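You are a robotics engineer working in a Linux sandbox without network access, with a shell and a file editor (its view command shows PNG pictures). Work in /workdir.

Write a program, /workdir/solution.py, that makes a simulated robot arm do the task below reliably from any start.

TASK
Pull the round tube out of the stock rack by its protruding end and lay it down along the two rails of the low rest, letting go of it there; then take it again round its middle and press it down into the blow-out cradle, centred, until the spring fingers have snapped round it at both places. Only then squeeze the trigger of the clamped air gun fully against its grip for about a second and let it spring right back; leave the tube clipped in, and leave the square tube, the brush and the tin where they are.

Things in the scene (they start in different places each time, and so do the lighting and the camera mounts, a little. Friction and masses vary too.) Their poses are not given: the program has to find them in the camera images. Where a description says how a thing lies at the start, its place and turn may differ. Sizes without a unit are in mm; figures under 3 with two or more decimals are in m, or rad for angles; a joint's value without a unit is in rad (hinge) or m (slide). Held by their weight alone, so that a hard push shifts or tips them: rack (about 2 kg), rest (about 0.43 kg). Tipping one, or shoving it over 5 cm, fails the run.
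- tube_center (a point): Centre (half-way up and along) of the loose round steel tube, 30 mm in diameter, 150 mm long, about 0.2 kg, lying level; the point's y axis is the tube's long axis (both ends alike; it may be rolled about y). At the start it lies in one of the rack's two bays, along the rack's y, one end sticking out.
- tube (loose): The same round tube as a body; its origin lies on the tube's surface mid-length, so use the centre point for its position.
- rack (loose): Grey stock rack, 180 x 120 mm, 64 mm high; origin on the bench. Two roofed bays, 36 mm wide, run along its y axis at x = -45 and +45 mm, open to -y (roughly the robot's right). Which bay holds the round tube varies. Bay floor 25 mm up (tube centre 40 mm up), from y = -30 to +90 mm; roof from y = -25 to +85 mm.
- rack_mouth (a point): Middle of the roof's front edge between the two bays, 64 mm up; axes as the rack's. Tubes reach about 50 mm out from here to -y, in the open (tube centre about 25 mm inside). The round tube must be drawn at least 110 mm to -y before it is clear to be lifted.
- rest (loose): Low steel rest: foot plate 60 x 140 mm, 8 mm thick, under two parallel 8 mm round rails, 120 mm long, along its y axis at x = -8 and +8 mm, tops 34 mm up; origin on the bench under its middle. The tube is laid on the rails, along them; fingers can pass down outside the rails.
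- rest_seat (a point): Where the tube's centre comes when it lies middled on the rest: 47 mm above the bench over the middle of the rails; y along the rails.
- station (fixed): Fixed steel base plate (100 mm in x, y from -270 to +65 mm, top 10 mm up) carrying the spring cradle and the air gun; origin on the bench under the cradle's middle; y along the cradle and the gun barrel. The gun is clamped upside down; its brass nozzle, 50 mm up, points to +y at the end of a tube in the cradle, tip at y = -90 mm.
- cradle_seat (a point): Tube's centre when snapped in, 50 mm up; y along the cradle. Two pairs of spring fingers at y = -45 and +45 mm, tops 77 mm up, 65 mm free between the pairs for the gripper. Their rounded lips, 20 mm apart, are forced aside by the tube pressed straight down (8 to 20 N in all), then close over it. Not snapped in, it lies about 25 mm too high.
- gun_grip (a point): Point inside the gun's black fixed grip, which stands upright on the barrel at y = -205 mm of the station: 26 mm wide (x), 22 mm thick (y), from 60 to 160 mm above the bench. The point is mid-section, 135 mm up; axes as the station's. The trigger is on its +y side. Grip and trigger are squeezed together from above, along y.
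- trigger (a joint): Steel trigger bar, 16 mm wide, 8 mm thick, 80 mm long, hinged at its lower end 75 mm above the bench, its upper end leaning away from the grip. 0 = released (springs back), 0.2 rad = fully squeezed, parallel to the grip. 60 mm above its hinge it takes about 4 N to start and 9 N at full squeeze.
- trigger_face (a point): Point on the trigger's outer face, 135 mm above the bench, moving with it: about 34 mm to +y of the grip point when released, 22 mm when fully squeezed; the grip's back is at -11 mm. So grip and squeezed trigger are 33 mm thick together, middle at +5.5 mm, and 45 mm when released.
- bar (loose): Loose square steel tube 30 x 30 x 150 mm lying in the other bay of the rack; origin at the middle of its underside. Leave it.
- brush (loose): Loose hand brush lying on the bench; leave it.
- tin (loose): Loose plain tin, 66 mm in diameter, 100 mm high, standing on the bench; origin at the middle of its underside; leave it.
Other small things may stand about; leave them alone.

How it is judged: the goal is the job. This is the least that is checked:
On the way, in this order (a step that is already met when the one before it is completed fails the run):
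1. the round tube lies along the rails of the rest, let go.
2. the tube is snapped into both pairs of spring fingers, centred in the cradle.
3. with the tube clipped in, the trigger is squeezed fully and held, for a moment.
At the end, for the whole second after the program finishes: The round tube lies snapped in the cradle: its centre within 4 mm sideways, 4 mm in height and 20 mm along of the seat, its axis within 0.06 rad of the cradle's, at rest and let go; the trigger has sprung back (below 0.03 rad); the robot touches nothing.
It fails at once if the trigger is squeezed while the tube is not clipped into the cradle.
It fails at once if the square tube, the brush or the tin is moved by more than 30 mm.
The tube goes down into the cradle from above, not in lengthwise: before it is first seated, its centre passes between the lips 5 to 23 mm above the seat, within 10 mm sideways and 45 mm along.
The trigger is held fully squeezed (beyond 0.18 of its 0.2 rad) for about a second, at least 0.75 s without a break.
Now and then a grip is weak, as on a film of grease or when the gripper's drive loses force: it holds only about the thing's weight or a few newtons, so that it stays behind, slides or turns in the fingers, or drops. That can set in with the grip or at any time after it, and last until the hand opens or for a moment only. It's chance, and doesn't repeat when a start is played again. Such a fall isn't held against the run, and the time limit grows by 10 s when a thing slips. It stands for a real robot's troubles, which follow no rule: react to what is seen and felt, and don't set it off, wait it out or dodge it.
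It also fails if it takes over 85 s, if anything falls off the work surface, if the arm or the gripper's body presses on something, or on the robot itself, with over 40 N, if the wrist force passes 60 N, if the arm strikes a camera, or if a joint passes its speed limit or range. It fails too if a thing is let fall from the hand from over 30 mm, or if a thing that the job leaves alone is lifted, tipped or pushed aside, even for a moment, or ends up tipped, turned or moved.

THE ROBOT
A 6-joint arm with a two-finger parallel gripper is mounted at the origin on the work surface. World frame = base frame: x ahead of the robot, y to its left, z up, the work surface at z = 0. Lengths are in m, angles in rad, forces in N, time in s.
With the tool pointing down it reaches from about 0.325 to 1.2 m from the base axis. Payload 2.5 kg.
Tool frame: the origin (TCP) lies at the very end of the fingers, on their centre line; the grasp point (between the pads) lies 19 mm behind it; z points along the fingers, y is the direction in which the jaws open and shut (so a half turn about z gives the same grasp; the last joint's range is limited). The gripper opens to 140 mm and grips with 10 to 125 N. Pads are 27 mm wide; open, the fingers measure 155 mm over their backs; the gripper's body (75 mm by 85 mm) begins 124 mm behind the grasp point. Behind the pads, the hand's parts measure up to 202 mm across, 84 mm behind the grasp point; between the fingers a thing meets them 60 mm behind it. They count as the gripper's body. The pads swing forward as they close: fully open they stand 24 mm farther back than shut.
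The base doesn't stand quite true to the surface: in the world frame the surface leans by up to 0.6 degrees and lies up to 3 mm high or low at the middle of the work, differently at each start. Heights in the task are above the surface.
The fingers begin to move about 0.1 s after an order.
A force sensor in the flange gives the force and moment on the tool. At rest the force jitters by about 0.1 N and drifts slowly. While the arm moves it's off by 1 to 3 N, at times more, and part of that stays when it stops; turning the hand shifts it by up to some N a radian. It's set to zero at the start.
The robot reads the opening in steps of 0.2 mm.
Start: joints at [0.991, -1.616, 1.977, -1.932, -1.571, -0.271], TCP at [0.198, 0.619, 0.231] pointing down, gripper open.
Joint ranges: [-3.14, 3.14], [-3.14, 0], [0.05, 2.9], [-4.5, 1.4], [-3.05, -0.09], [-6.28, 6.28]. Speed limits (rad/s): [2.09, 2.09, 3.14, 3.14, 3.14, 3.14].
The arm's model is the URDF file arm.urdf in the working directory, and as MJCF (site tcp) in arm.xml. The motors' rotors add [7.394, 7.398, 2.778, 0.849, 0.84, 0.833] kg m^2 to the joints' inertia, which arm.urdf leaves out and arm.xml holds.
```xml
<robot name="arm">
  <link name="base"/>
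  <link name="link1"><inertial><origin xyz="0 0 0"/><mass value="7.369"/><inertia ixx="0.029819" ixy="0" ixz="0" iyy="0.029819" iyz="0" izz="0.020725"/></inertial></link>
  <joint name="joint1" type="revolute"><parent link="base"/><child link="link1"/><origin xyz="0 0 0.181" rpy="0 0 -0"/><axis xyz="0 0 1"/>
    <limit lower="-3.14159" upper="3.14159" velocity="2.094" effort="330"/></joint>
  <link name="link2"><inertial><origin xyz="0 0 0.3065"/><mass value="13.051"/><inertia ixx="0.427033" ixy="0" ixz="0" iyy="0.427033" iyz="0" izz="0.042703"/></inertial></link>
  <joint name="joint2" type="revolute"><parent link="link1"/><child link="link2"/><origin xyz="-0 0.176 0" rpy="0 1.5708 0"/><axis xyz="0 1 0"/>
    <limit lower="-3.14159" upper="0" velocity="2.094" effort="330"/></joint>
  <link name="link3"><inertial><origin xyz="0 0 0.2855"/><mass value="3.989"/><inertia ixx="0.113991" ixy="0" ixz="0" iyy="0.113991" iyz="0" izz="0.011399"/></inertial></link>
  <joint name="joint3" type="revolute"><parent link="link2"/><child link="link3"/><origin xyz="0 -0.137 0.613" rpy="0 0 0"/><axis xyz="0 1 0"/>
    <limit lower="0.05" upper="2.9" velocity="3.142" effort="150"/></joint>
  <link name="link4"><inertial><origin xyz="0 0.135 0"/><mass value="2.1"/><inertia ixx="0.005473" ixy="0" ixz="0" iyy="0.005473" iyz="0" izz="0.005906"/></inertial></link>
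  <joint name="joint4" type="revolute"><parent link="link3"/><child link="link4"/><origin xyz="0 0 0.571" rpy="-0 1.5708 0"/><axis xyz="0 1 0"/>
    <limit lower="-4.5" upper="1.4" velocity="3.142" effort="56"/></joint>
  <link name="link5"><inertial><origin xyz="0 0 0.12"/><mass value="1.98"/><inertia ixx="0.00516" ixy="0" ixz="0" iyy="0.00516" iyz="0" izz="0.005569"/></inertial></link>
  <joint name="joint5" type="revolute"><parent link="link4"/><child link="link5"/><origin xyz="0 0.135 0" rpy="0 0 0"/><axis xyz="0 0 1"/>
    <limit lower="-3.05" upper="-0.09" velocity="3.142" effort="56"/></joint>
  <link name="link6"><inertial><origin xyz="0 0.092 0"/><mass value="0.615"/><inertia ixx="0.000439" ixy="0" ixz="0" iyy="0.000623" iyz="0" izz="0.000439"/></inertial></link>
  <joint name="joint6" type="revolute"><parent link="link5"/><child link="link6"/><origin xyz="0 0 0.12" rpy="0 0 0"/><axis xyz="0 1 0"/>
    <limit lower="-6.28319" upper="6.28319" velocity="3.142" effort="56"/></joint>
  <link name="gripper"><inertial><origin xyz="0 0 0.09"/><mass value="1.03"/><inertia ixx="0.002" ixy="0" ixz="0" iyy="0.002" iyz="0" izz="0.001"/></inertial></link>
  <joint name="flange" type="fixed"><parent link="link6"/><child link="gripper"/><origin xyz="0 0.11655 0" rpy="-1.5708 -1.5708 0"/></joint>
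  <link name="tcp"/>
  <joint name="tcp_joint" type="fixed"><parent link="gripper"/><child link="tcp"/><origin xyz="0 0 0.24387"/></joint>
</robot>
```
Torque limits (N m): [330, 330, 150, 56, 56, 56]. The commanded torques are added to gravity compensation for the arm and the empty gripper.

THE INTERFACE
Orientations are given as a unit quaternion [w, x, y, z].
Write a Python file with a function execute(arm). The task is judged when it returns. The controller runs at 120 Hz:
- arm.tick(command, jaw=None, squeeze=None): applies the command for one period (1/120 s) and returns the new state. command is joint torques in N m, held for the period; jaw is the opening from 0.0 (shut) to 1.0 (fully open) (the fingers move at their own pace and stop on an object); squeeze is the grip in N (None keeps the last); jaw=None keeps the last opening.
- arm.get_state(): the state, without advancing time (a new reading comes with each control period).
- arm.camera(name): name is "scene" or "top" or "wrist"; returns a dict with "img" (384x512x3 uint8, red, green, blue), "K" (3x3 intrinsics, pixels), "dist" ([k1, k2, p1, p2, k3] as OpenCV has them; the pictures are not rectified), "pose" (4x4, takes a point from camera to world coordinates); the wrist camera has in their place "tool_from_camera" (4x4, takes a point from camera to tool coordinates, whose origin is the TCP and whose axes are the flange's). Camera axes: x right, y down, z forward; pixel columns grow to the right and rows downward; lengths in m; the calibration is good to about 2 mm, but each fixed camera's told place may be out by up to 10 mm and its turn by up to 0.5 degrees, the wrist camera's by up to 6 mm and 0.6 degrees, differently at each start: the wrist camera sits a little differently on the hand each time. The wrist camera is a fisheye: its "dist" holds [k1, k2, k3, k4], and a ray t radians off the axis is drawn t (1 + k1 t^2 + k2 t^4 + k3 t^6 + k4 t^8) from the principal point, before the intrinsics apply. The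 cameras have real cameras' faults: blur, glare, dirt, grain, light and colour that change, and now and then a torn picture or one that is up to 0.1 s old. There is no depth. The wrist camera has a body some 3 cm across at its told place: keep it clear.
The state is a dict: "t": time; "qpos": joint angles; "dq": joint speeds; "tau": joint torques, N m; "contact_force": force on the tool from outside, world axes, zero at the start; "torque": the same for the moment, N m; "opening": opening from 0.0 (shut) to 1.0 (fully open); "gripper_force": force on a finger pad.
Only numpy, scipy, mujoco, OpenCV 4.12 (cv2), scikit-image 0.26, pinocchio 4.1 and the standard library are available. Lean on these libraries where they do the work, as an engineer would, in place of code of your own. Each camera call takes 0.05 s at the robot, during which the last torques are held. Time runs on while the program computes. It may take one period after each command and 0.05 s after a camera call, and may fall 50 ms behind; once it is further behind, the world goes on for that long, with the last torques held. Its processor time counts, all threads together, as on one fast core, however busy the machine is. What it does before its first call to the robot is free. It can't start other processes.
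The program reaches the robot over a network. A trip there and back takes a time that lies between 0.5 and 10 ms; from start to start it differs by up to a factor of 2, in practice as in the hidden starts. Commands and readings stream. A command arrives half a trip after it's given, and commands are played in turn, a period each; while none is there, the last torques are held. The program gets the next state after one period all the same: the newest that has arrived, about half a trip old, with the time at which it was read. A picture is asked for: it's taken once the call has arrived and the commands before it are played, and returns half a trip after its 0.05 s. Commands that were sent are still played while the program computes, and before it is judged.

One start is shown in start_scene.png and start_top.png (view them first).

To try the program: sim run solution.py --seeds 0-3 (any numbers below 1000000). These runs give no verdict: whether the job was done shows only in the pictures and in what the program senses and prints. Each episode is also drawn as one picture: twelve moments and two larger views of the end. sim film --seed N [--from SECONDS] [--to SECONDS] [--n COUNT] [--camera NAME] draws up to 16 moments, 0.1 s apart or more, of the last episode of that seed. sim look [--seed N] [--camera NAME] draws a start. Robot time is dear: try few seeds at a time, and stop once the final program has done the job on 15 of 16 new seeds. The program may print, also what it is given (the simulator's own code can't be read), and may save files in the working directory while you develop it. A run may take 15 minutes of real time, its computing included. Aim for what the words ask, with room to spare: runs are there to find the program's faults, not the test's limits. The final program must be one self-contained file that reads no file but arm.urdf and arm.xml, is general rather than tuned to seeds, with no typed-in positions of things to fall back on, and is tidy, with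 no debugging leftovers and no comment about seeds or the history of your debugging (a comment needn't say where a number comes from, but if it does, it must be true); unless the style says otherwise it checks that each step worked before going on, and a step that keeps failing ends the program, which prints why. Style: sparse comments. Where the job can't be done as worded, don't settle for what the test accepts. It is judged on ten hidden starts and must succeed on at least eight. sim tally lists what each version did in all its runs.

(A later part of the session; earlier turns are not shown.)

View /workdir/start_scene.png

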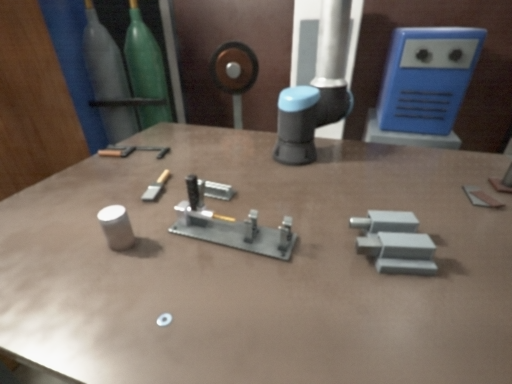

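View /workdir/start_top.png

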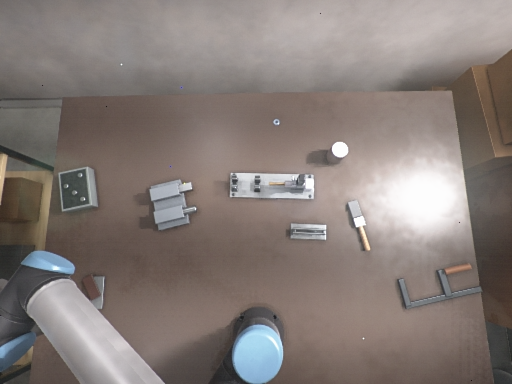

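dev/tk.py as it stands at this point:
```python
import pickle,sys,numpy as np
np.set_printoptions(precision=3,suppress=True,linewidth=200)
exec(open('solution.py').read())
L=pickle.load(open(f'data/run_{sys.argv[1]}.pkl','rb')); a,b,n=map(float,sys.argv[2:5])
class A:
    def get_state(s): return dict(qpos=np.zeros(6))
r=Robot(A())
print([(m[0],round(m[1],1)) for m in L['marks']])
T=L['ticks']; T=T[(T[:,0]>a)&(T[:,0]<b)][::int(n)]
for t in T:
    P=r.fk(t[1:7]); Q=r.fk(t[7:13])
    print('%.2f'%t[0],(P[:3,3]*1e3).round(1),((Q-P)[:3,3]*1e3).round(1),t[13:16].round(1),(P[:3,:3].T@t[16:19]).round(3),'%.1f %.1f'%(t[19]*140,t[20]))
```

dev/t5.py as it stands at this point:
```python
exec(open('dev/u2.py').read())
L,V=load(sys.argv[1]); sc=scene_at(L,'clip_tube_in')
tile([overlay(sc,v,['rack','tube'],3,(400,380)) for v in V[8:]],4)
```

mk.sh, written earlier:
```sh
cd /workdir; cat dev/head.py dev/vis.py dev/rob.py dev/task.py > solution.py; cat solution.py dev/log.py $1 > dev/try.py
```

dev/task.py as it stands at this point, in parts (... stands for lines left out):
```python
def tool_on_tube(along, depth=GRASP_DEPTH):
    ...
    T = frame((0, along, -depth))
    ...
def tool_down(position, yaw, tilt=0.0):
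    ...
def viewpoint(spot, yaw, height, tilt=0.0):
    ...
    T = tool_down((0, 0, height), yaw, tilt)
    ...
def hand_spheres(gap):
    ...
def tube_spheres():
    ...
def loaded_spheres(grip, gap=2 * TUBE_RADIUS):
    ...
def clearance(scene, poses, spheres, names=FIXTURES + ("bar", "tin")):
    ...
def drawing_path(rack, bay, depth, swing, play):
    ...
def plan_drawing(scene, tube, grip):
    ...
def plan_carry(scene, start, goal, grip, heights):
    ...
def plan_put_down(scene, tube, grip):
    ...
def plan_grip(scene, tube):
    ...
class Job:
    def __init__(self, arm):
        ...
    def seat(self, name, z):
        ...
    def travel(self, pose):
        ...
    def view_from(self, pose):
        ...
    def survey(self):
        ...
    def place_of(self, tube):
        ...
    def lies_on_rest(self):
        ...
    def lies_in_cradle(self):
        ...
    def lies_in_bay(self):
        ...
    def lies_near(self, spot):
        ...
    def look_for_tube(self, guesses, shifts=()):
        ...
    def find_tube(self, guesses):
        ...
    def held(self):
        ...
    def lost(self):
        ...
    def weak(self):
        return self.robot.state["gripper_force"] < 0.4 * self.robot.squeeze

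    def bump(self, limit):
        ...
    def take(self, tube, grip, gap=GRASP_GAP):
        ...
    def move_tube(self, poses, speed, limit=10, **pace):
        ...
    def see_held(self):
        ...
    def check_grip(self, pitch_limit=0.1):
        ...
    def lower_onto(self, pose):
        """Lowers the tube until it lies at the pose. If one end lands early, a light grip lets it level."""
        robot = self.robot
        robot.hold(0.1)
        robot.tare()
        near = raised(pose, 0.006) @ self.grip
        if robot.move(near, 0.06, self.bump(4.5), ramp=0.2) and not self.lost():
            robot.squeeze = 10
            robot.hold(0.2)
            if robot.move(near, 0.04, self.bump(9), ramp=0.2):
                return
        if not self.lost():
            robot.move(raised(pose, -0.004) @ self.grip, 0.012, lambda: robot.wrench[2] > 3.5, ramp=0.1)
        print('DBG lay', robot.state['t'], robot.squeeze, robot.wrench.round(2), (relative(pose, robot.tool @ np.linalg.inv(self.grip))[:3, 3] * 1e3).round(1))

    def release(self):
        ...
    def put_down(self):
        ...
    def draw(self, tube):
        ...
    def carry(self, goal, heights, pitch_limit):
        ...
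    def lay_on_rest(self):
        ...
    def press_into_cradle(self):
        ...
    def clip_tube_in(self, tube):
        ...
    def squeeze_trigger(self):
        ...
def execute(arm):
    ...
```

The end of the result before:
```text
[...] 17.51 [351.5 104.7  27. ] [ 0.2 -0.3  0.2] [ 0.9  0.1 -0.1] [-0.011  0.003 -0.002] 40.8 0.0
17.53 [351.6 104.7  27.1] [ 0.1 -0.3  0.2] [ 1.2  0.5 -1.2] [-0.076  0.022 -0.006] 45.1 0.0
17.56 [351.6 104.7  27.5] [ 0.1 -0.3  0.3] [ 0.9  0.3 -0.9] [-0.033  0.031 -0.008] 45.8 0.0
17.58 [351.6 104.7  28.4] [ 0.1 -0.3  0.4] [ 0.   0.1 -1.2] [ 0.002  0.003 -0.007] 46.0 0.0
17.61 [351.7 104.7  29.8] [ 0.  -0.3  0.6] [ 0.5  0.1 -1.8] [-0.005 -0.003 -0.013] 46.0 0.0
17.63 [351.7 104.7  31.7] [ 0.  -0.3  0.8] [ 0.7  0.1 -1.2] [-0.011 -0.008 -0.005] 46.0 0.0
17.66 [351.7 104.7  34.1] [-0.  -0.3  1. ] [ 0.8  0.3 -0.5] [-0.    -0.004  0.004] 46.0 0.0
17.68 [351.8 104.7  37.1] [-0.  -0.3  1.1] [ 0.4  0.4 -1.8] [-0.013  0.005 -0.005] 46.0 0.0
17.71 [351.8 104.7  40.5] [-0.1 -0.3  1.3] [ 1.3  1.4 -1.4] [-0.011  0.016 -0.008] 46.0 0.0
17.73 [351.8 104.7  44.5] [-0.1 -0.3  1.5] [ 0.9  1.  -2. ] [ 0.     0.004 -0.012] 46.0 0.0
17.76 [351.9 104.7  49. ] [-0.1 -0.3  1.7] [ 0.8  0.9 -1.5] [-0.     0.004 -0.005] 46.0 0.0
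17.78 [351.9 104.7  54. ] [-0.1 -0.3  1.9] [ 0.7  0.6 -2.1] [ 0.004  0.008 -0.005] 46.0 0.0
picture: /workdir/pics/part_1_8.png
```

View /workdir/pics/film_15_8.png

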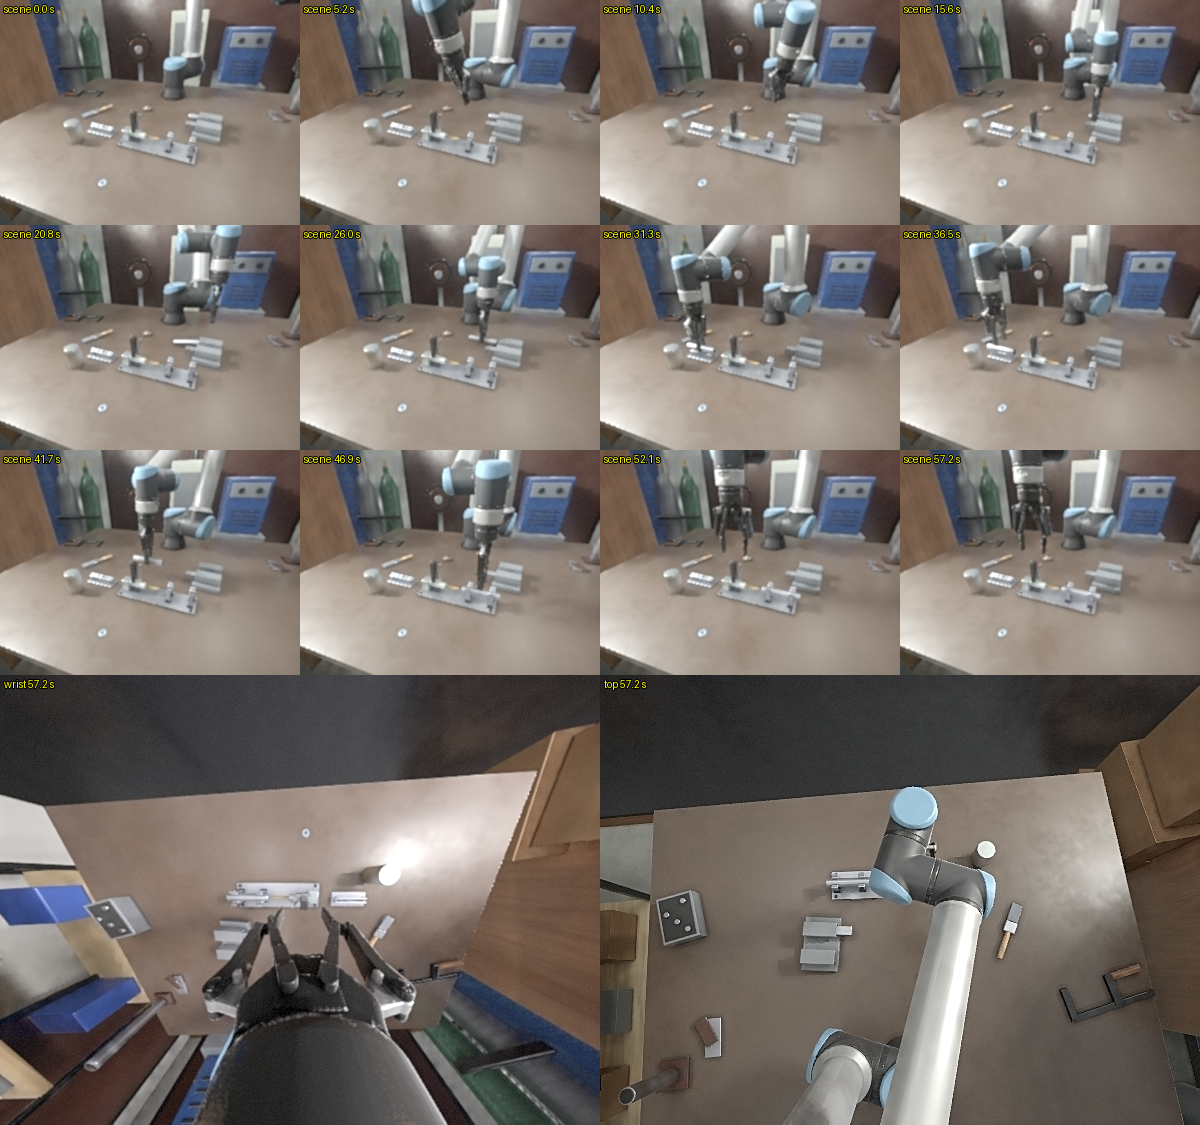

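```bash
cd /workdir; python - <<'E'
s=open('dev/task.py').read()
s=s.replace("< 0.4 * self.robot.squeeze","< 0.6 * self.robot.squeeze")
s=s.replace('''        if robot.move(near, 0.06, self.bump(4.5), ramp=0.2) and not self.lost():''','''        above = robot.target[2, 3] > near[2, 3]
        if above and robot.move(near, 0.06, self.bump(4.5), ramp=0.2) and not self.lost():''')
open('dev/task.py','w').write(s)
E
cat > dev/inj.py <<'E'

# ---- fault injection (development only): nth call of a method, delay, kind, duration
_ex2=execute
class _Arm:
    def __init__(s,a): s.a=a; s.plan=None; s.t0=None; s.t=0; s.done=False
    def get_state(s): return s.a.get_state()
    def camera(s,n):
        c=s.a.camera(n)
        if s.plan is None: s.plan=_PLAN['%d'%(abs(c['pose'][:3,3]).sum()*1e5)]; print('inject',s.plan)
        return c
    def tick(s,u,jaw=None,squeeze=None):
        name,k,delay,kind,dur=s.plan
        m=[m for m in _L['marks'] if m[0]==name]
        on=len(m)>k and m[k][1]+delay<s.t<m[k][1]+delay+dur and not s.done
        if on and jaw>0.25: s.done=True; on=False
        if on and s.t0 is None: s.t0=s.t; print('fault at',s.t)
        want=squeeze
        if on and kind=='drop': jaw=0.032/.14
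        if on and kind=='loose': jaw=0.0299/.14
        if on and kind=='pivot': squeeze=10
        st=s.a.tick(u,jaw=jaw,squeeze=squeeze); s.t=st['t']
        if s.t0 and s.t<s.t0+dur+.3 and not s.done and kind!='drop' and st['opening']>.18:
            st=dict(st); st['opening']+=(st['gripper_force']-want)*5.5e-5/.14; st['gripper_force']=want
        return st
def execute(arm): _ex2(_Arm(arm))
E
cat dev/inj.py > dev/i1.py; cat >> dev/i1.py <<'E'
_PLAN={'153387':('move_tube',2,0.3,'pivot',9),'152291':('move_tube',2,0.7,'drop',.4),'152367':('move_tube',4,0.6,'drop',.4),'153402':('move_tube',5,0.3,'loose',9)}
E
sh dev/mk.sh dev/i1.py; time sim run dev/try.py --seeds 9,2,11,0
```

```text
seed 9: ran (52.34 s, 0.17 s of it while the program computed)
  peaks (forces smoothed over 0.04 s; joint_speed as a share of its limit): {'wrist_N': 20.2, 'joint_speed': 0.57}
  printed:
    inject ('move_tube', 2, 0.3, 'pivot', 9)
    DBG survey 12.6917 0.2690468993217985 [np.float64(0.66), np.float64(0.71), np.float64(0.62), np.float64(0.34), np.float64(0.52)]
    DBG swing 3.884103424415608e-17
    DBG take 15.25 0.03 52.7 [-0.11  0.33  2.15  0.    0.12  0.  ] [ 0.         -0.04862444 -0.013     ]
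    15.3 s: the grip gave way or the tube caught; trying again
    DBG  fits [0.36, 0.24, 0.22, 0.21, 0.22, 0.2, 0.19, 0.19, 0.18, 0.16, 0.16, 0.2]
    DBG tube 19.29 0.36 [ 0.1  1.4 -0.1] [-0.001  0.002] rack
    DBG swing 3.884103424415608e-17
    DBG take 21.65 0.03 69.7 [-0.47  0.55  2.44  0.01  0.19  0.01] [ 0.         -0.04844919 -0.013     ]
    DBG  fits [0.34, 0.26, 0.27, 0.2, 0.19, 0.18, 0.06, 0.18]
    DBG grip 24.54 0.34 [-0.1 -0.2 -0.7] [-0.     0.003]
    DBG route 1 0.07053703652652701
    fault at 24.8583
    DBG  fits [0.39, 0.26, 0.26, 0.19, 0.2, 0.06, 0.06, 0.17]
    DBG grip 25.96 0.39 [-0.1  0.3 -1.6] [-0.    -0.008]
    DBG  fits [0.59, 0.46, 0.38, 0.38, 0.26, 0.26, 0.21, 0.22]
    DBG grip 28.18 0.59 [-0.1 -0.8 -1.2] [ 0.    -0.008]
    DBG lay 29.3167 70 [-1.53  0.52  4.7   0.34  0.57  0.06] [ 0.1 -0.2  0.5]
    DBG  fits [0.57, 0.46, 0.52]
    DBG tube 32.73 0.57 [-0.2 -0.6 -0.1] [-0. -0.] rest
    DBG take 35.0667 0.0302 69.3 [-0.33  0.65  3.99  0.28  0.49  0.03] [ 0.     0.    -0.016]
    DBG route 1 0.09986670694792486
    DBG  fits [0.54, 0.29, 0.29, 0.34, 0.18, 0.19, 0.11, 0.25]
    DBG grip 36.64 0.54 [-0.1 -0.8 -1.2] [-0.    -0.007]
    DBG  fits [0.43, 0.2, 0.12, 0.35, 0.13, 0.28, 0.11, 0.13]
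    DBG grip 38.88 0.43 [-0.2 -0.5 -1.1] [-0.    -0.018]
    DBG press 41.3417 [-7.91  1.95 16.65  0.77  3.01 -0.05] [-0.5  0.4 -0.1]
    DBG  fits [0.47, 0.37, 0.31, 0.33, 0.31, 0.32, 0.23, 0.17, 0.16, 0.23, 0.22, 0.15]
    DBG tube 45.74 0.47 [-0.3  1.  -0.1] [ 0. -0.] cradle
    DBG trig 49.8083 True 0.03325023389363289 29.567888975143433 [-1.71 -2.56  4.66  0.07  0.33  0.08]
    DBG back 0.062304
    Done: the tube is clipped in and blown out.
    log 153387
seed 2: ran (86.26 s, 0.19 s of it while the program computed)
  peaks (forces smoothed over 0.04 s; joint_speed as a share of its limit): {'wrist_N': 19.57, 'joint_speed': 0.64}
  printed:
    inject ('move_tube', 2, 0.7, 'drop', 0.4)
    DBG survey 12.7167 0.23310035629974357 [np.float64(0.82), np.float64(0.73), np.float64(0.66), np.float64(0.44), np.float64(0.46)]
    DBG swing -0.18000000000000002
    DBG take 15.4583 0.0298 69.6 [-0.37  0.45  3.43 -0.03  0.17  0.03] [ 0.         -0.04868983 -0.013     ]
    DBG  fits [0.58, 0.53, 0.53, 0.29, 0.26, 0.23, 0.11, 0.17]
    DBG grip 18.44 0.58 [ 0.1 -0.6 -0.1] [0.    0.003]
    DBG route 1 0.07036436763463322
    DBG  fits [0.48, 0.39, 0.32, 0.19, 0.19, 0.15, 0.07, 0.18]
    DBG grip 19.73 0.48 [-0.  -0.9 -0.3] [-0.     0.005]
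    fault at 20.4417
    20.7 s: the grip gave way or the tube caught; trying again
    DBG  fits [0.07, 0.03, 0.04, 0.01, -0.01, 0.24, 0.09, -0.02]
    DBG grip 21.55 0.24 [ -0.2  -0.3 -24.4] [-0.    -0.457]
    DBG spot [0.47 0.02] -0.30999999999999894 0.76789653
    DBG  fits [0.36, 0.35, 0.37, 0.38, 0.24, 0.16, 0.3, 0.41, 0.42, 0.3, 0.25, 0.17]
    DBG moved
    DBG  fits [0.21, 0.22, 0.2, 0.06, 0.03, 0.02, 0.09, 0.1, 0.11, 0.09, 0.07, 0.06, 0.05, 0.05, 0.06, 0.36, 0.35, 0.36, 0.34, 0.24, 0.16, 0.3, 0.41, 0.41, 0.3, 0.22, 0.17]
    DBG tube 33.53 0.41 [ 8.9 -0.2  7.2] [ 0.014 -0.162] elsewhere
    DBG take 36.075 0.0321 63.6 [ 1.32  0.45  2.82 -0.11 -0.11  0.05] [ 0.     0.    -0.016]
    DBG route 1 0.07034837991920037
    DBG  fits [0.14, 0.09, 0.05, 0.13, 0.04, 0.17, 0.18, 0.15]
    DBG grip 37.58 0.18 [ 0.1  1.  -1.5] [ 0.    -0.723]
    37.6 s: the tube has moved in the fingers; trying again
    DBG  fits [0.14, 0.1, 0.04, 0.14, 0.05, 0.16, 0.17, 0.15]
    DBG grip 38.42 0.17 [ 0.1  0.8 -1.1] [ 0.    -0.722]
    DBG lay 40.7917 70 [-9.33  2.22 16.32  0.8   3.38  0.02] [-0.2  0.  -1.9]
    DBG  fits [0.23, 0.24, 0.3, 0.19, 0.18, 0.08, 0.13, 0.19, 0.18, 0.18, 0.23, 0.13]
    DBG tube 45.22 0.3 [ 6.5 -0.3  0. ] [-0.075 -0.   ] elsewhere
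    DBG take 47.575 0.0297 68.8 [-0.26 -0.41  3.61  0.09  0.24  0.  ] [ 0.     0.    -0.011]
    DBG route 1 0.07034837991920037
    DBG  fits [0.26, 0.37, 0.17, 0.2, 0.19, 0.05, 0.03, 0.07]
    DBG grip 49.16 0.37 [ 0.1 10.  -1.2] [ 0.    -0.016]
    49.2 s: the tube has moved in the fingers; trying again
    DBG  fits [0.25, 0.35, 0.15, 0.19, 0.19, 0.05, 0.03, 0.08]
    DBG grip 50.02 0.35 [ 0.  10.  -1.1] [-0.    -0.017]
    DBG lay 51.6833 70 [-0.53 -0.42  3.39  0.02  0.04 -0.01] [0.2 0.1 0.4]
    DBG  fits [0.51, 0.26, 0.39, 0.35, 0.29, 0.11, 0.3, 0.31, 0.49, 0.49, 0.28, 0.2]
    DBG tube 56.13 0.51 [1.3 0.9 0. ] [-0.003  0.   ] elsewhere
    DBG take 58.5 0.0297 68.9 [-0.17  0.22  3.27  0.02  0.17 -0.  ] [ 0.     0.    -0.011]
    DBG route 1 0.07034837991920037
    DBG  fits [0.47, 0.24, 0.15, 0.22, 0.07, 0.1, 0.07, 0.1]
    DBG grip 60.12 0.47 [ 0.1 -0.8 -0.9] [ 0.    -0.008]
    DBG  fits [0.38, 0.17, 0.1, 0.34, 0.17, 0.12, 0.03, 0.17]
    DBG grip 62.12 0.38 [ 0.1 -0.8 -1.1] [ 0.    -0.019]
    DBG lay 63.2 70 [-1.46  0.61  3.85  0.3   0.24  0.05] [0.2 0.1 1.2]
    DBG  fits [0.38, 0.29, 0.31]
    DBG tube 66.71 0.38 [-0.1  0.  -0.1] [-0.001 -0.   ] rest
    DBG take 68.9833 0.0302 69.1 [-0.95  0.32  3.59  0.21  0.4   0.03] [ 0.     0.    -0.016]
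    DBG route 1 0.10309012813196008
    DBG  fits [0.45, 0.27, 0.23, 0.39, 0.2, 0.19, 0.1, 0.24]
    DBG grip 70.59 0.45 [-0.2 -1.1 -0.9] [-0.001 -0.022]
    DBG  fits [0.44, 0.18, 0.18, 0.18, 0.08, 0.11, 0.08, 0.18]
    DBG grip 72.93 0.44 [-0.  -1.1  0.1] [-0.    -0.001]
    DBG press 75.375 [-8.28  1.23 17.02  0.28  2.88 -0.28] [-0.   0.3 -0.1]
    DBG  fits [0.52, 0.41, 0.33, 0.24, 0.25, 0.21, 0.25, 0.19, 0.16, 0.25, 0.19, 0.17]
    DBG tube 79.67 0.52 [-0.  -0.1 -0. ] [-0.  0.] cradle
    DBG trig 83.725 True 0.033247113076388835 29.51114684343338 [-2.12 -0.18  5.29  0.54  0.41  0.04]
    DBG back 0.064428
    Done: the tube is clipped in and blown out.
    log 152291
seed 11: ran (59.14 s, 0.06 s of it while the program computed)
  peaks (forces smoothed over 0.04 s; joint_speed as a share of its limit): {'wrist_N': 19.82, 'joint_speed': 0.63}
  printed:
    inject ('move_tube', 4, 0.6, 'drop', 0.4)
    DBG survey 12.7167 0.336371717295995 [np.float64(0.79), np.float64(0.71), np.float64(0.64), np.float64(0.46), np.float64(0.56)]
    DBG swing 4.217292372775542e-17
    DBG take 15.2667 0.0298 69.6 [-0.28  0.29  3.82 -0.04  0.26  0.01] [ 0.         -0.04576508 -0.013     ]
    DBG  fits [0.35, 0.25, 0.27, 0.17, 0.15, 0.16, 0.21, 0.13]
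    DBG grip 18.03 0.35 [ 0.1 -1.1 -0.2] [ 0.    -0.006]
    DBG route 1 0.06963336771227735
    DBG  fits [0.31, 0.25, 0.15, 0.16, 0.13, 0.07, 0.15, 0.09]
    DBG grip 19.33 0.31 [ 0.1 -0.7 -1.1] [ 0.    -0.008]
    DBG  fits [0.54, 0.37, 0.31, 0.29, 0.23, 0.23, 0.21, 0.2]
    DBG grip 21.98 0.54 [ 0.1  0.2 -1.6] [ 0.    -0.008]
    DBG lay 23.0833 70 [-1.22 -0.35  5.53  0.45  0.5   0.06] [0.3 0.1 1.1]
    DBG  fits [0.52, 0.4, 0.52]
    DBG tube 26.5 0.52 [ 0.2  0.1 -0. ] [-0.001  0.   ] rest
    DBG take 28.8583 0.0302 69.0 [-1.44  1.28  4.97  0.34  0.5   0.  ] [ 0.     0.    -0.016]
    DBG route 1 0.10043114286541285
    DBG  fits [0.5, 0.33, 0.28, 0.47, 0.26, 0.21, 0.15, 0.2]
    DBG grip 30.43 0.5 [ 0.  -0.7 -1.3] [-0.    -0.019]
    fault at 31.0333
    31.3 s: the grip gave way or the tube caught; trying again
    DBG  fits [0.16, 0.22, 0.07, 0.23, 0.09, 0.14, 0.08, 0.14]
    DBG grip 32.23 0.23 [ 0.3  0.  -0.9] [ 0.    -0.239]
    DBG lay 35.4083 10 [-0.26  0.07  3.49 -0.02 -0.06 -0.01] [0.6 0.  6.2]
    DBG  fits [0.55, 0.3, 0.34, 0.46, 0.27, 0.12, 0.18, 0.29, 0.5, 0.46, 0.29, 0.21]
    DBG tube 39.97 0.55 [ 1.   4.7 -0. ] [-0.005 -0.   ] elsewhere
    DBG take 42.3667 0.0297 68.9 [-0.53  0.14  4.36  0.09  0.31 -0.01] [ 0.     0.    -0.011]
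    DBG route 1 0.10043114286541285
    DBG  fits [0.43, 0.17, 0.14, 0.22, 0.05, 0.13, 0.01, 0.12]
    DBG grip 44.16 0.43 [ 0.  -0.6 -1.2] [ 0.    -0.014]
    DBG  fits [0.4, 0.19, 0.18, 0.28, 0.13, 0.2, 0.15, 0.15]
    DBG grip 45.81 0.4 [ 0.2 -0.5 -1.2] [ 0.    -0.022]
    DBG press 48.175 [-8.13  3.01 16.76  0.8   2.91  0.07] [-0.1  0.3  0.6]
    DBG  fits [0.51, 0.39, 0.35, 0.26, 0.25, 0.23, 0.24, 0.18, 0.21, 0.29, 0.18, 0.18]
    DBG tube 52.53 0.51 [ 0.   0.6 -0.1] [-0.  0.] cradle
    DBG trig 56.6083 True 0.03324847342127561 29.535880386829376 [-0.54 -0.83  3.79  0.46  0.21  0.05]
    DBG back 0.062304
    Done: the tube is clipped in and blown out.
    log 152367
seed 0: ran (45.72 s, 0.51 s of it while the program computed)
  peaks (forces smoothed over 0.04 s; joint_speed as a share of its limit): {'wrist_N': 9.59, 'joint_speed': 0.64}
  printed:
    inject ('move_tube', 5, 0.3, 'loose', 9)
    DBG survey 12.3167 0.34262069961563746 [np.float64(0.69), np.float64(0.62), np.float64(0.6), np.float64(0.51), np.float64(0.51)]
    DBG swing 1.9167503281920006e-17
    DBG take 14.8583 0.0298 69.5 [-0.91 -0.4   3.08 -0.02  0.31  0.03] [ 0.         -0.04726193 -0.013     ]
    DBG  fits [0.46, 0.41, 0.41, 0.37, 0.27, 0.25, 0.15, 0.23]
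    DBG grip 17.66 0.46 [ 0.  -0.2  0. ] [-0.    -0.005]
    DBG route 1 0.07544311143025356
    DBG  fits [0.37, 0.28, 0.25, 0.19, 0.2, 0.12, 0.09, 0.16]
    DBG grip 19.02 0.37 [-0.1 -1.2 -0.3] [-0.    -0.008]
    DBG  fits [0.51, 0.35, 0.32, 0.34, 0.27, 0.26, 0.21, 0.21]
    DBG grip 20.79 0.51 [-0.1 -0.4 -1.8] [-0.    -0.004]
    DBG lay 21.9583 70 [-1.82  0.86  5.74  0.3   0.63  0.04] [0.2 0.2 0.3]
    DBG  fits [0.61, 0.51, 0.48]
    DBG tube 25.36 0.61 [ 0.1 -0.4 -0. ] [-0.  0.] rest
    DBG take 27.7083 0.03 68.9 [-1.87  1.01  3.61  0.17  0.62  0.  ] [ 0.     0.    -0.016]
    DBG route 1 0.10629320491129213
    DBG  fits [0.47, 0.26, 0.24, 0.33, 0.19, 0.2, 0.15, 0.25]
    DBG grip 29.34 0.47 [ 0.1 -0.3 -1.3] [ 0.    -0.015]
    DBG  fits [0.46, 0.23, 0.23, 0.24, 0.1, 0.23, 0.09, 0.17]
    DBG grip 31.54 0.46 [-0.  -0.6 -0.2] [-0.    -0.012]
    fault at 31.85
    DBG press 34.5083 [-1.72 -0.19  4.19  0.08  0.7   0.01] [-0.2  0.4 -6. ]
    DBG  fits [0.49, 0.36, 0.35, 0.28, 0.22, 0.24, 0.23, 0.18, 0.17, 0.23, 0.18, 0.16]
    DBG tube 38.84 0.49 [-0.1  0.2 -0.1] [-0.  0.] cradle
    DBG trig 42.8 True 0.033244605555176734 29.465555548667908 [-3.12 -2.8   7.31  0.06  0.94  0.09]
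    DBG back 0.062304
    Done: the tube is clipped in and blown out.
    log 153402
seed 0 drawn, picture: /workdir/pics/film_19_0.png
seed 2 drawn, picture: /workdir/pics/film_19_2.png
seed 9 drawn, picture: /workdir/pics/film_19_9.png
seed 11 drawn, picture: /workdir/pics/film_19_11.png
4 run

real	3m3.535s
user	0m0.032s
sys	0m0.014s
```

```bash
cd /workdir; cp data/run_152291.pkl data/run_d2.pkl; cp data/run_152367.pkl data/run_d11.pkl; python dev/tk.py d2 20.3 25.5 10 | cut -c1-130; python dev/tk.py d11 31 35.6 12 | cut -c1-130;  sim film --seed 2 --from 20.2 --to 26 --n 16; cat > dev/t5.py <<'E'
exec(open('dev/u2.py').read())
L,V=load(sys.argv[1]); I=[]
for k,(a,b) in ((1,(27,34)),(2,(41,45.3)),(3,(52,56.2))):
    sc=scene_at(L,'take',k)
    I+=[overlay(sc,v,['rest','tube'],3,(480,400)) for v in V if a<v.t<b and v.name!='top']
tile(I,3)
E
python dev/t5.py d2
```

View /workdir/m.png

View /workdir/pics/part_2_2.png

```text
[('survey', 0.0), ('clip_tube_in', 12.9), ('draw', 12.9), ('take', 13.1), ('move_tube', 15.5), ('check_grip', 17.5), ('see_held', 
20.31 [497.8  53.5  56.9] [-0.3 -2.5  0.4] [ 0.8 -0.4 -1.4] [-0.    -0.106 -0.007] 26.0 69.1
20.39 [492.1  33.5  56.8] [-0.3 -2.5  0.4] [ 0.3  0.2 -2.3] [-0.001 -0.096  0.001] 26.0 69.2
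20.48 [486.5  13.4  56.8] [-0.4 -2.5  0.4] [ 0.7  0.7 -1.7] [ 0.016 -0.1   -0.008] 26.0 69.2
20.56 [480.9  -6.6  56.8] [-0.4 -2.5  0.4] [-0.1  0.6 -1.8] [ 0.01  -0.12  -0.017] 28.6 26.8
20.64 [476.7 -22.8  57. ] [-0.5 -1.7  0.2] [-0.5 -1.5 -0. ] [-0.02  -0.349  0.005] 32.1 0.0
20.73 [474.8 -30.   57.1] [-0.3 -0.7  0. ] [-0.4 -2.2 -0.1] [-0.011 -0.35   0.002] 32.1 0.0
20.81 [474.7 -30.6  57.1] [-0.2 -0.2  0. ] [-0.4 -0.4 -0.1] [-0.008 -0.026  0.007] 32.1 0.0
20.94 [474.7 -30.6  57.1] [-0.2 -0.2  0. ] [-0.4 -0.1 -0.2] [-0.016 -0.022  0.002] 31.2 0.0
21.07 [476.3 -30.9  58.6] [-1.9  0.1 -1.4] [-0.5  3.4 18.7] [0.723 0.748 0.022] 1.7 10.1
21.16 [477.  -31.   59.2] [-2.6  0.2 -2.1] [-1.2  2.1 11.3] [0.619 0.519 0.016] 0.2 6.1
21.24 [477.  -31.   59.2] [-2.5  0.2 -2. ] [-1.3  2.3 12.3] [0.629 0.577 0.021] 0.2 6.4
21.32 [477.  -31.   59.1] [-2.5  0.2 -2. ] [-1.2  2.2 12.4] [0.633 0.588 0.019] 0.2 6.5
21.41 [477.  -31.   59.2] [-2.5  0.2 -2. ] [-1.3  2.  12.2] [0.644 0.574 0.016] 0.2 6.4
21.49 [477.  -31.   59.1] [-2.5  0.2 -2. ] [-1.1  2.2 12.2] [0.62  0.574 0.015] 0.2 6.5
21.57 [477.  -31.   59.2] [-2.5  0.2 -2. ] [-1.8  1.9 11.1] [0.687 0.496 0.026] 0.2 6.0
21.66 [477.7 -31.   59.7] [-1.8  0.1 -1.4] [-0.8  0.5  4.4] [0.351 0.161 0.016] 0.0 2.1
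21.74 [477.9 -30.9  59.8] [-0.9 -0.1 -0.7] [-0.4  0.3  3. ] [0.169 0.08  0.009] 0.0 1.4
21.82 [477.8 -30.9  59.7] [-0.8 -0.1 -0.5] [-0.1  0.2  3.7] [0.174 0.148 0.011] 0.0 1.8
21.91 [478.  -30.9  59.7] [-1.  -0.1 -0.6] [ 0.5 -0.7  0.7] [-0.083  0.038  0.003] 9.9 0.2
21.99 [477.5 -30.9  59.4] [-0.5 -0.1 -0.2] [ 0.3 -0.8 -0. ] [ 0.023 -0.018  0.014] 30.7 0.0
22.07 [477.2 -30.8  59.6] [-0.3 -0.2  0.1] [ 0.9 -0.7 -0.9] [-0.003  0.005  0.005] 45.8 0.0
22.16 [477.2 -30.8  64.4] [-0.2 -0.2  0.8] [-0.8 -0.6 -0.9] [ 0.009 -0.012  0.008] 46.0 0.0
22.24 [477.2 -30.9  75.1] [-0.3 -0.1  1.4] [ 0.4 -1.4 -2.1] [ 0.012 -0.02   0.006] 46.0 0.0
22.32 [477.2 -31.   91.4] [-0.4 -0.1  1.8] [ 0.8 -0.6  3.2] [-0.047  0.004  0.004] 46.0 0.0
22.41 [477.1 -31.1 106.3] [-0.4 -0.1  1.4] [-0.  -1.3  1.7] [ 0.008 -0.013  0.012] 46.0 0.0
22.49 [477.  -31.1 115.6] [-0.4 -0.1  0.7] [-0.2 -0.2  1. ] [ 0.013 -0.022  0.012] 46.0 0.0
22.57 [476.9 -31.1 119. ] [-0.3 -0.1  0.1] [ 0.2 -1.   1. ] [ 0.023 -0.008  0.02 ] 46.0 0.0
22.66 [477.3 -29.4 119.4] [-0.1  0.3  0.1] [-0.6 -2.9 -0.6] [-0.002 -0.352  0.001] 46.0 0.0
22.74 [480.4 -19.3 121.2] [0.3 1.4 0.3] [-1.  -3.6  0.1] [ 0.01  -0.362  0.016] 46.0 0.0
22.82 [486.    0.8 124.6] [0.6 2.7 0.4] [ 0.2 -3.1 -0.6] [-0.081 -0.362  0.014] 46.0 0.0
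22.91 [492.4  31.4 129.4] [0.6 3.9 0.6] [-0.3 -4.2 -0.5] [-0.126 -0.362  0.003] 46.0 0.0
22.99 [496.8  68.  134.7] [0.3 4.1 0.6] [-1.8 -1.  -0.6] [ 0.052 -0.001  0.004] 46.0 0.0
23.07 [498.3 105.2 139.8] [-0.   4.   0.5] [-1.3 -0.6 -1.1] [ 0.139 -0.062  0.   ] 46.0 0.0
23.16 [496.8 142.5 144.7] [-0.3  3.9  0.5] [-0.6 -0.8  0.7] [ 0.165 -0.078  0.002] 46.0 0.0
23.24 [492.5 179.5 149.4] [-0.6  3.7  0.5] [-0.7 -1.5 -0.6] [ 0.164 -0.067  0.005] 46.0 0.0
23.32 [485.4 216.  154.1] [-0.8  3.6  0.5] [-0.9 -0.1 -0. ] [ 0.153 -0.082 -0.004] 46.0 0.0
23.41 [475.8 252.  158.7] [-1.1  3.5  0.4] [ 0.1 -0.5 -0.5] [ 0.131 -0.085  0.011] 46.0 0.0
23.49 [463.7 287.2 163.3] [-1.3  3.5  0.4] [-0.8 -0.8  0.3] [ 0.1   -0.092  0.013] 46.0 0.0
23.57 [449.4 321.5 167.8] [-1.5  3.4  0.5] [-0.  -1.2  0.5] [ 0.092 -0.101  0.014] 46.0 0.0
23.66 [433.  354.9 172.5] [-1.7  3.2  0.5] [ 0.2 -1.  -0.5] [ 0.09  -0.097  0.007] 46.0 0.0
23.74 [414.5 387.2 177.3] [-1.9  3.1  0.5] [0.5 0.  0.8] [ 0.077 -0.094 -0.004] 46.0 0.0
23.82 [394.3 418.4 182.2] [-2.1  3.   0.5] [ 0.2 -1.5  1.3] [ 0.051 -0.031  0.003] 46.0 0.0
23.91 [372.5 448.4 187.4] [-2.2  2.9  0.5] [-0.2 -0.4  0.2] [-0.04   0.082 -0.001] 46.0 0.0
23.99 [349.1 477.2 192.7] [-2.4  2.8  0.5] [ 0.4 -0.3 -0.5] [-0.093  0.15   0.004] 46.0 0.0
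24.07 [324.3 504.8 198.4] [-2.5  2.7  0.6] [ 1.3 -0.4 -1. ] [-0.089  0.113  0.001] 46.0 0.0
24.16 [298.4 531.2 204.4] [-2.6  2.6  0.6] [-0.2 -0.4 -0.5] [ 0.05  -0.058  0.006] 46.0 0.0
24.24 [271.5 556.6 210.8] [-2.7  2.5  0.7] [ 0.2 -0.5  0.3] [-0.03   0.114  0.022] 46.0 0.0
24.32 [244.  580.8 217.7] [-2.7  2.3  0.7] [-1.9  2.1  1.1] [ 0.431  0.216 -0.002] 46.0 0.0
24.41 [220.9 599.9 223.8] [-1.9  1.6  0.5] [-2.1  0.8  0.4] [0.322 0.15  0.004] 46.0 0.0
24.49 [205.4 612.3 228. ] [-1.   0.8  0.3] [-1.3  0.7  1. ] [0.336 0.143 0.004] 46.0 0.0
24.57 [197.8 618.3 230.1] [-0.1  0.1  0.1] [-1.5  0.7  0.7] [0.333 0.13  0.016] 46.0 0.0
24.77 [196.2 619.4 230.2] [ 1.1 -0.6  0.1] [-6.2  5.1  0.5] [1.108 0.439 0.001] 46.0 0.0
24.91 [198.3 618.  230.5] [-1.1  0.7 -0.2] [ 0.7 -0.7  0.3] [-0.04  -0.048 -0.002] 46.0 0.0
24.99 [197.  618.9 230.4] [ 0.3 -0.2 -0.1] [ 0.   0.2 -0. ] [0.048 0.028 0.006] 46.0 0.0
25.07 [198.2 617.7 229.9] [ 1.2 -0.9 -0.2] [-1.9  1.2  0.2] [ 0.337  0.112 -0.001] 45.1 0.0
25.16 [206.8 609.8 227.4] [ 1.9 -1.6 -0.4] [-1.9  2.1  0. ] [ 0.326  0.143 -0.005] 25.7 0.0
25.24 [222.9 594.8 223. ] [ 2.5 -2.3 -0.6] [-1.   1.1 -0.1] [0.313 0.182 0.003] 10.4 0.0
25.32 [246.3 572.5 216.9] [ 3.1 -3.  -0.7] [-1.3 -0.1 -1.5] [ 0.032  0.135 -0.005] 9.9 0.0
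25.41 [272.5 546.5 210.5] [ 3.  -3.1 -0.7] [-1.1  1.   0.1] [0.034 0.054 0.003] 9.9 0.0
25.49 [298.2 519.5 204.5] [ 2.8 -3.  -0.6] [-0.7 -0.2  0.9] [-0.072  0.284  0.006] 9.9 0.0
[('survey', 0.0), ('clip_tube_in', 12.8), ('draw', 12.8), ('take', 12.9), ('move_tube', 15.3), ('check_grip', 17.2), ('see_held', 
31.01 [536.5 -77.7  83.9] [1.8 1.4 0.5] [ 0.3 -1.5 -1.2] [0.004 0.009 0.005] 26.4 68.5
31.11 [553.4 -59.3  83.9] [1.8 1.4 0.5] [-0.2  0.5 -1.4] [ 0.015  0.005 -0.002] 26.4 68.5
31.21 [569.2 -42.4  84.1] [1.3 1.1 0.4] [2.1 0.9 0.2] [-0.343  0.26  -0.003] 31.9 0.2
31.31 [576.9 -34.2  84.2] [0.4 0.2 0.3] [2.4 0.9 0.5] [-0.201  0.263  0.014] 32.1 0.2
31.41 [577.7 -33.5  84.2] [-0.2 -0.2  0.2] [ 0.3 -0.   0. ] [-0.017 -0.029  0.019] 32.1 0.3
31.62 [578.7 -33.8  85.2] [-1.2  0.1 -0.8] [ 1.3 -0.5 -0.4] [-0.127 -0.052  0.014] 25.7 68.1
31.72 [578.4 -33.7  84.8] [-0.8 -0.  -0.4] [ 1.5 -0.4  2.3] [-0.262  0.021  0.034] 25.7 68.4
31.82 [578.5 -33.7  84.8] [-0.9 -0.  -0.4] [ 1.3 -0.4  1.8] [-0.191  0.029  0.033] 25.7 68.4
31.92 [578.4 -33.7  84.8] [-0.9 -0.  -0.4] [ 1.5 -0.4  1.9] [-0.206  0.036  0.038] 25.7 68.4
32.02 [578.4 -33.7  84.8] [-0.9 -0.  -0.4] [ 1.2 -0.4  2.1] [-0.213  0.04   0.033] 25.7 68.4
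32.12 [578.5 -33.7  84.8] [-0.9 -0.  -0.4] [ 1.4 -0.5  2.2] [-0.199  0.024  0.037] 25.7 68.4
32.22 [578.4 -33.7  84.8] [-0.9 -0.  -0.4] [ 1.5 -0.5  2. ] [-0.205  0.008  0.035] 25.7 68.4
32.32 [578.3 -33.6  84.8] [-1.   0.  -0.4] [ 2.1 -1.4  1.5] [-0.366 -0.097  0.019] 25.7 68.4
32.42 [576.2 -32.2  84.8] [-1.3  0.3 -0.4] [ 1.1 -1.2  0.8] [-0.348 -0.125  0.041] 25.7 68.3
32.52 [570.9 -28.8  84.5] [-1.2  0.3 -0.1] [ 1.4 -0.6 -0.7] [-0.342 -0.044  0.053] 25.7 68.3
32.62 [563.2 -23.7  84.5] [-1.3  0.4 -0. ] [ 1.8 -1.   0.4] [-0.282  0.01   0.054] 25.7 68.3
32.72 [554.6 -18.   84.3] [-1.   0.3  0.2] [ 0.1 -0.1 -2.3] [-0.015 -0.003  0.012] 25.7 68.0
32.82 [545.8 -12.4  84. ] [-0.6  0.2  0.5] [ 0.6 -0.5 -2.2] [ 0.001 -0.003  0.005] 25.7 68.0
32.92 [537.4  -6.9  83.9] [-0.5  0.2  0.5] [ 1.   0.3 -1.9] [0.011 0.013 0.014] 25.7 68.0
33.02 [529.1  -1.3  83.9] [-0.5  0.2  0.5] [ 0.6 -0.  -1.7] [-0.007  0.001  0.011] 25.7 68.0
33.12 [520.8   4.2  83.9] [-0.5  0.2  0.5] [-0.1 -0.8 -1.4] [ 0.008  0.003 -0.   ] 25.7 68.0
33.22 [512.6   9.6  84. ] [-0.4  0.1  0.5] [-0.1 -0.1 -1.6] [0.065 0.011 0.   ] 25.7 68.0
33.32 [506.4  13.7  83.9] [-0.2 -0.   0.5] [ 0.3 -0.2 -1.7] [0.093 0.046 0.006] 25.7 68.0
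33.42 [503.1  15.9  83.9] [ 0.1 -0.2  0.5] [ 0.4 -0.  -1.7] [0.102 0.059 0.006] 25.7 68.0
33.52 [502.3  16.4  84. ] [ 0.3 -0.3  0.5] [ 0.9  0.  -1.7] [0.022 0.014 0.004] 25.7 68.0
33.62 [502.4  16.4  83.8] [ 0.3 -0.3  0.4] [ 0.9 -0.3 -1.4] [ 0.01  -0.021  0.014] 25.7 68.0
33.72 [502.4  16.5  81.5] [ 0.3 -0.3  0.1] [ 0.1 -0.4 -0.7] [0.005 0.009 0.006] 25.7 68.0
33.82 [502.5  16.8  76.2] [ 0.3 -0.3 -0.1] [ 0.3 -0.3 -1.2] [0.003 0.017 0.005] 25.7 68.0
33.92 [502.5  17.1  70.3] [ 0.3 -0.3 -0.1] [ 0.4 -0.5 -1.1] [ 0.009 -0.006  0.012] 25.7 68.0
34.02 [502.7  17.3  64.3] [ 0.3 -0.3 -0. ] [ 0.2 -0.6 -1. ] [ 0.014 -0.003 -0.   ] 25.7 68.0
34.12 [502.8  17.6  58.3] [ 0.3 -0.3 -0.1] [ 0.4 -1.2 -1.1] [0.004 0.011 0.002] 25.7 68.0
34.22 [502.9  17.9  52.3] [ 0.3 -0.3 -0.1] [ 0.1  0.2 -1.7] [ 0.008  0.006 -0.003] 25.7 68.0
34.32 [503.   18.2  46.3] [ 0.3 -0.3 -0.1] [-0.2  0.1 -1.3] [0.008 0.001 0.007] 25.7 68.0
34.42 [503.1  18.4  40.3] [ 0.3 -0.3 -0.1] [-0.2  0.  -1.2] [-0.001  0.012  0.002] 25.7 68.0
34.52 [503.3  18.7  34.3] [ 0.3 -0.3 -0.1] [ 0.3 -0.3 -1. ] [0.002 0.005 0.006] 25.7 68.0
34.62 [503.3  19.   28.3] [ 0.4 -0.3 -0.1] [-0.1 -0.7 -1.9] [ 0.005  0.001 -0.002] 25.7 68.0
34.72 [503.5  19.3  22.3] [ 0.4 -0.3 -0.1] [ 0.1  0.2 -1.2] [ 0.006 -0.007  0.001] 25.7 68.0
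34.82 [503.6  19.6  16.4] [ 0.4 -0.3 -0.1] [ 0.9  0.2 -1. ] [-0.002 -0.007  0.   ] 25.7 68.0
34.92 [503.7  19.8  10.4] [ 0.4 -0.3 -0.1] [ 0.8 -0.6 -2. ] [-0.036  0.008 -0.001] 25.7 68.0
35.02 [504.7  19.8   7. ] [-0.6 -0.  -0.5] [-3.3  2.5 19.8] [ 1.546  0.957 -0.01 ] 25.7 69.8
35.12 [505.3  19.7   7.1] [-1.2  0.  -0.7] [0.  0.1 6.6] [ 0.213  0.2   -0.002] 25.7 68.6
35.22 [505.3  19.7   7.1] [-1.2  0.  -0.7] [-0.3  0.3  5.9] [ 0.219  0.184 -0.003] 25.7 68.6
35.32 [505.   19.8   6.1] [-0.8  0.  -0.5] [ 1.  -0.   1.7] [-0.123  0.001  0.025] 29.0 12.9
35.42 [504.8  19.8   5.5] [-0.6 -0.  -0.2] [ 0.2 -0.2  0.6] [ 0.034 -0.013  0.024] 29.0 12.0
35.52 [505.   19.9   5.5] [-0.2 -0.1  0. ] [ 0.5 -0.1  1.3] [-0.009  0.023  0.004] 29.0 12.0
picture: /workdir/pics/part_2_2.png
```

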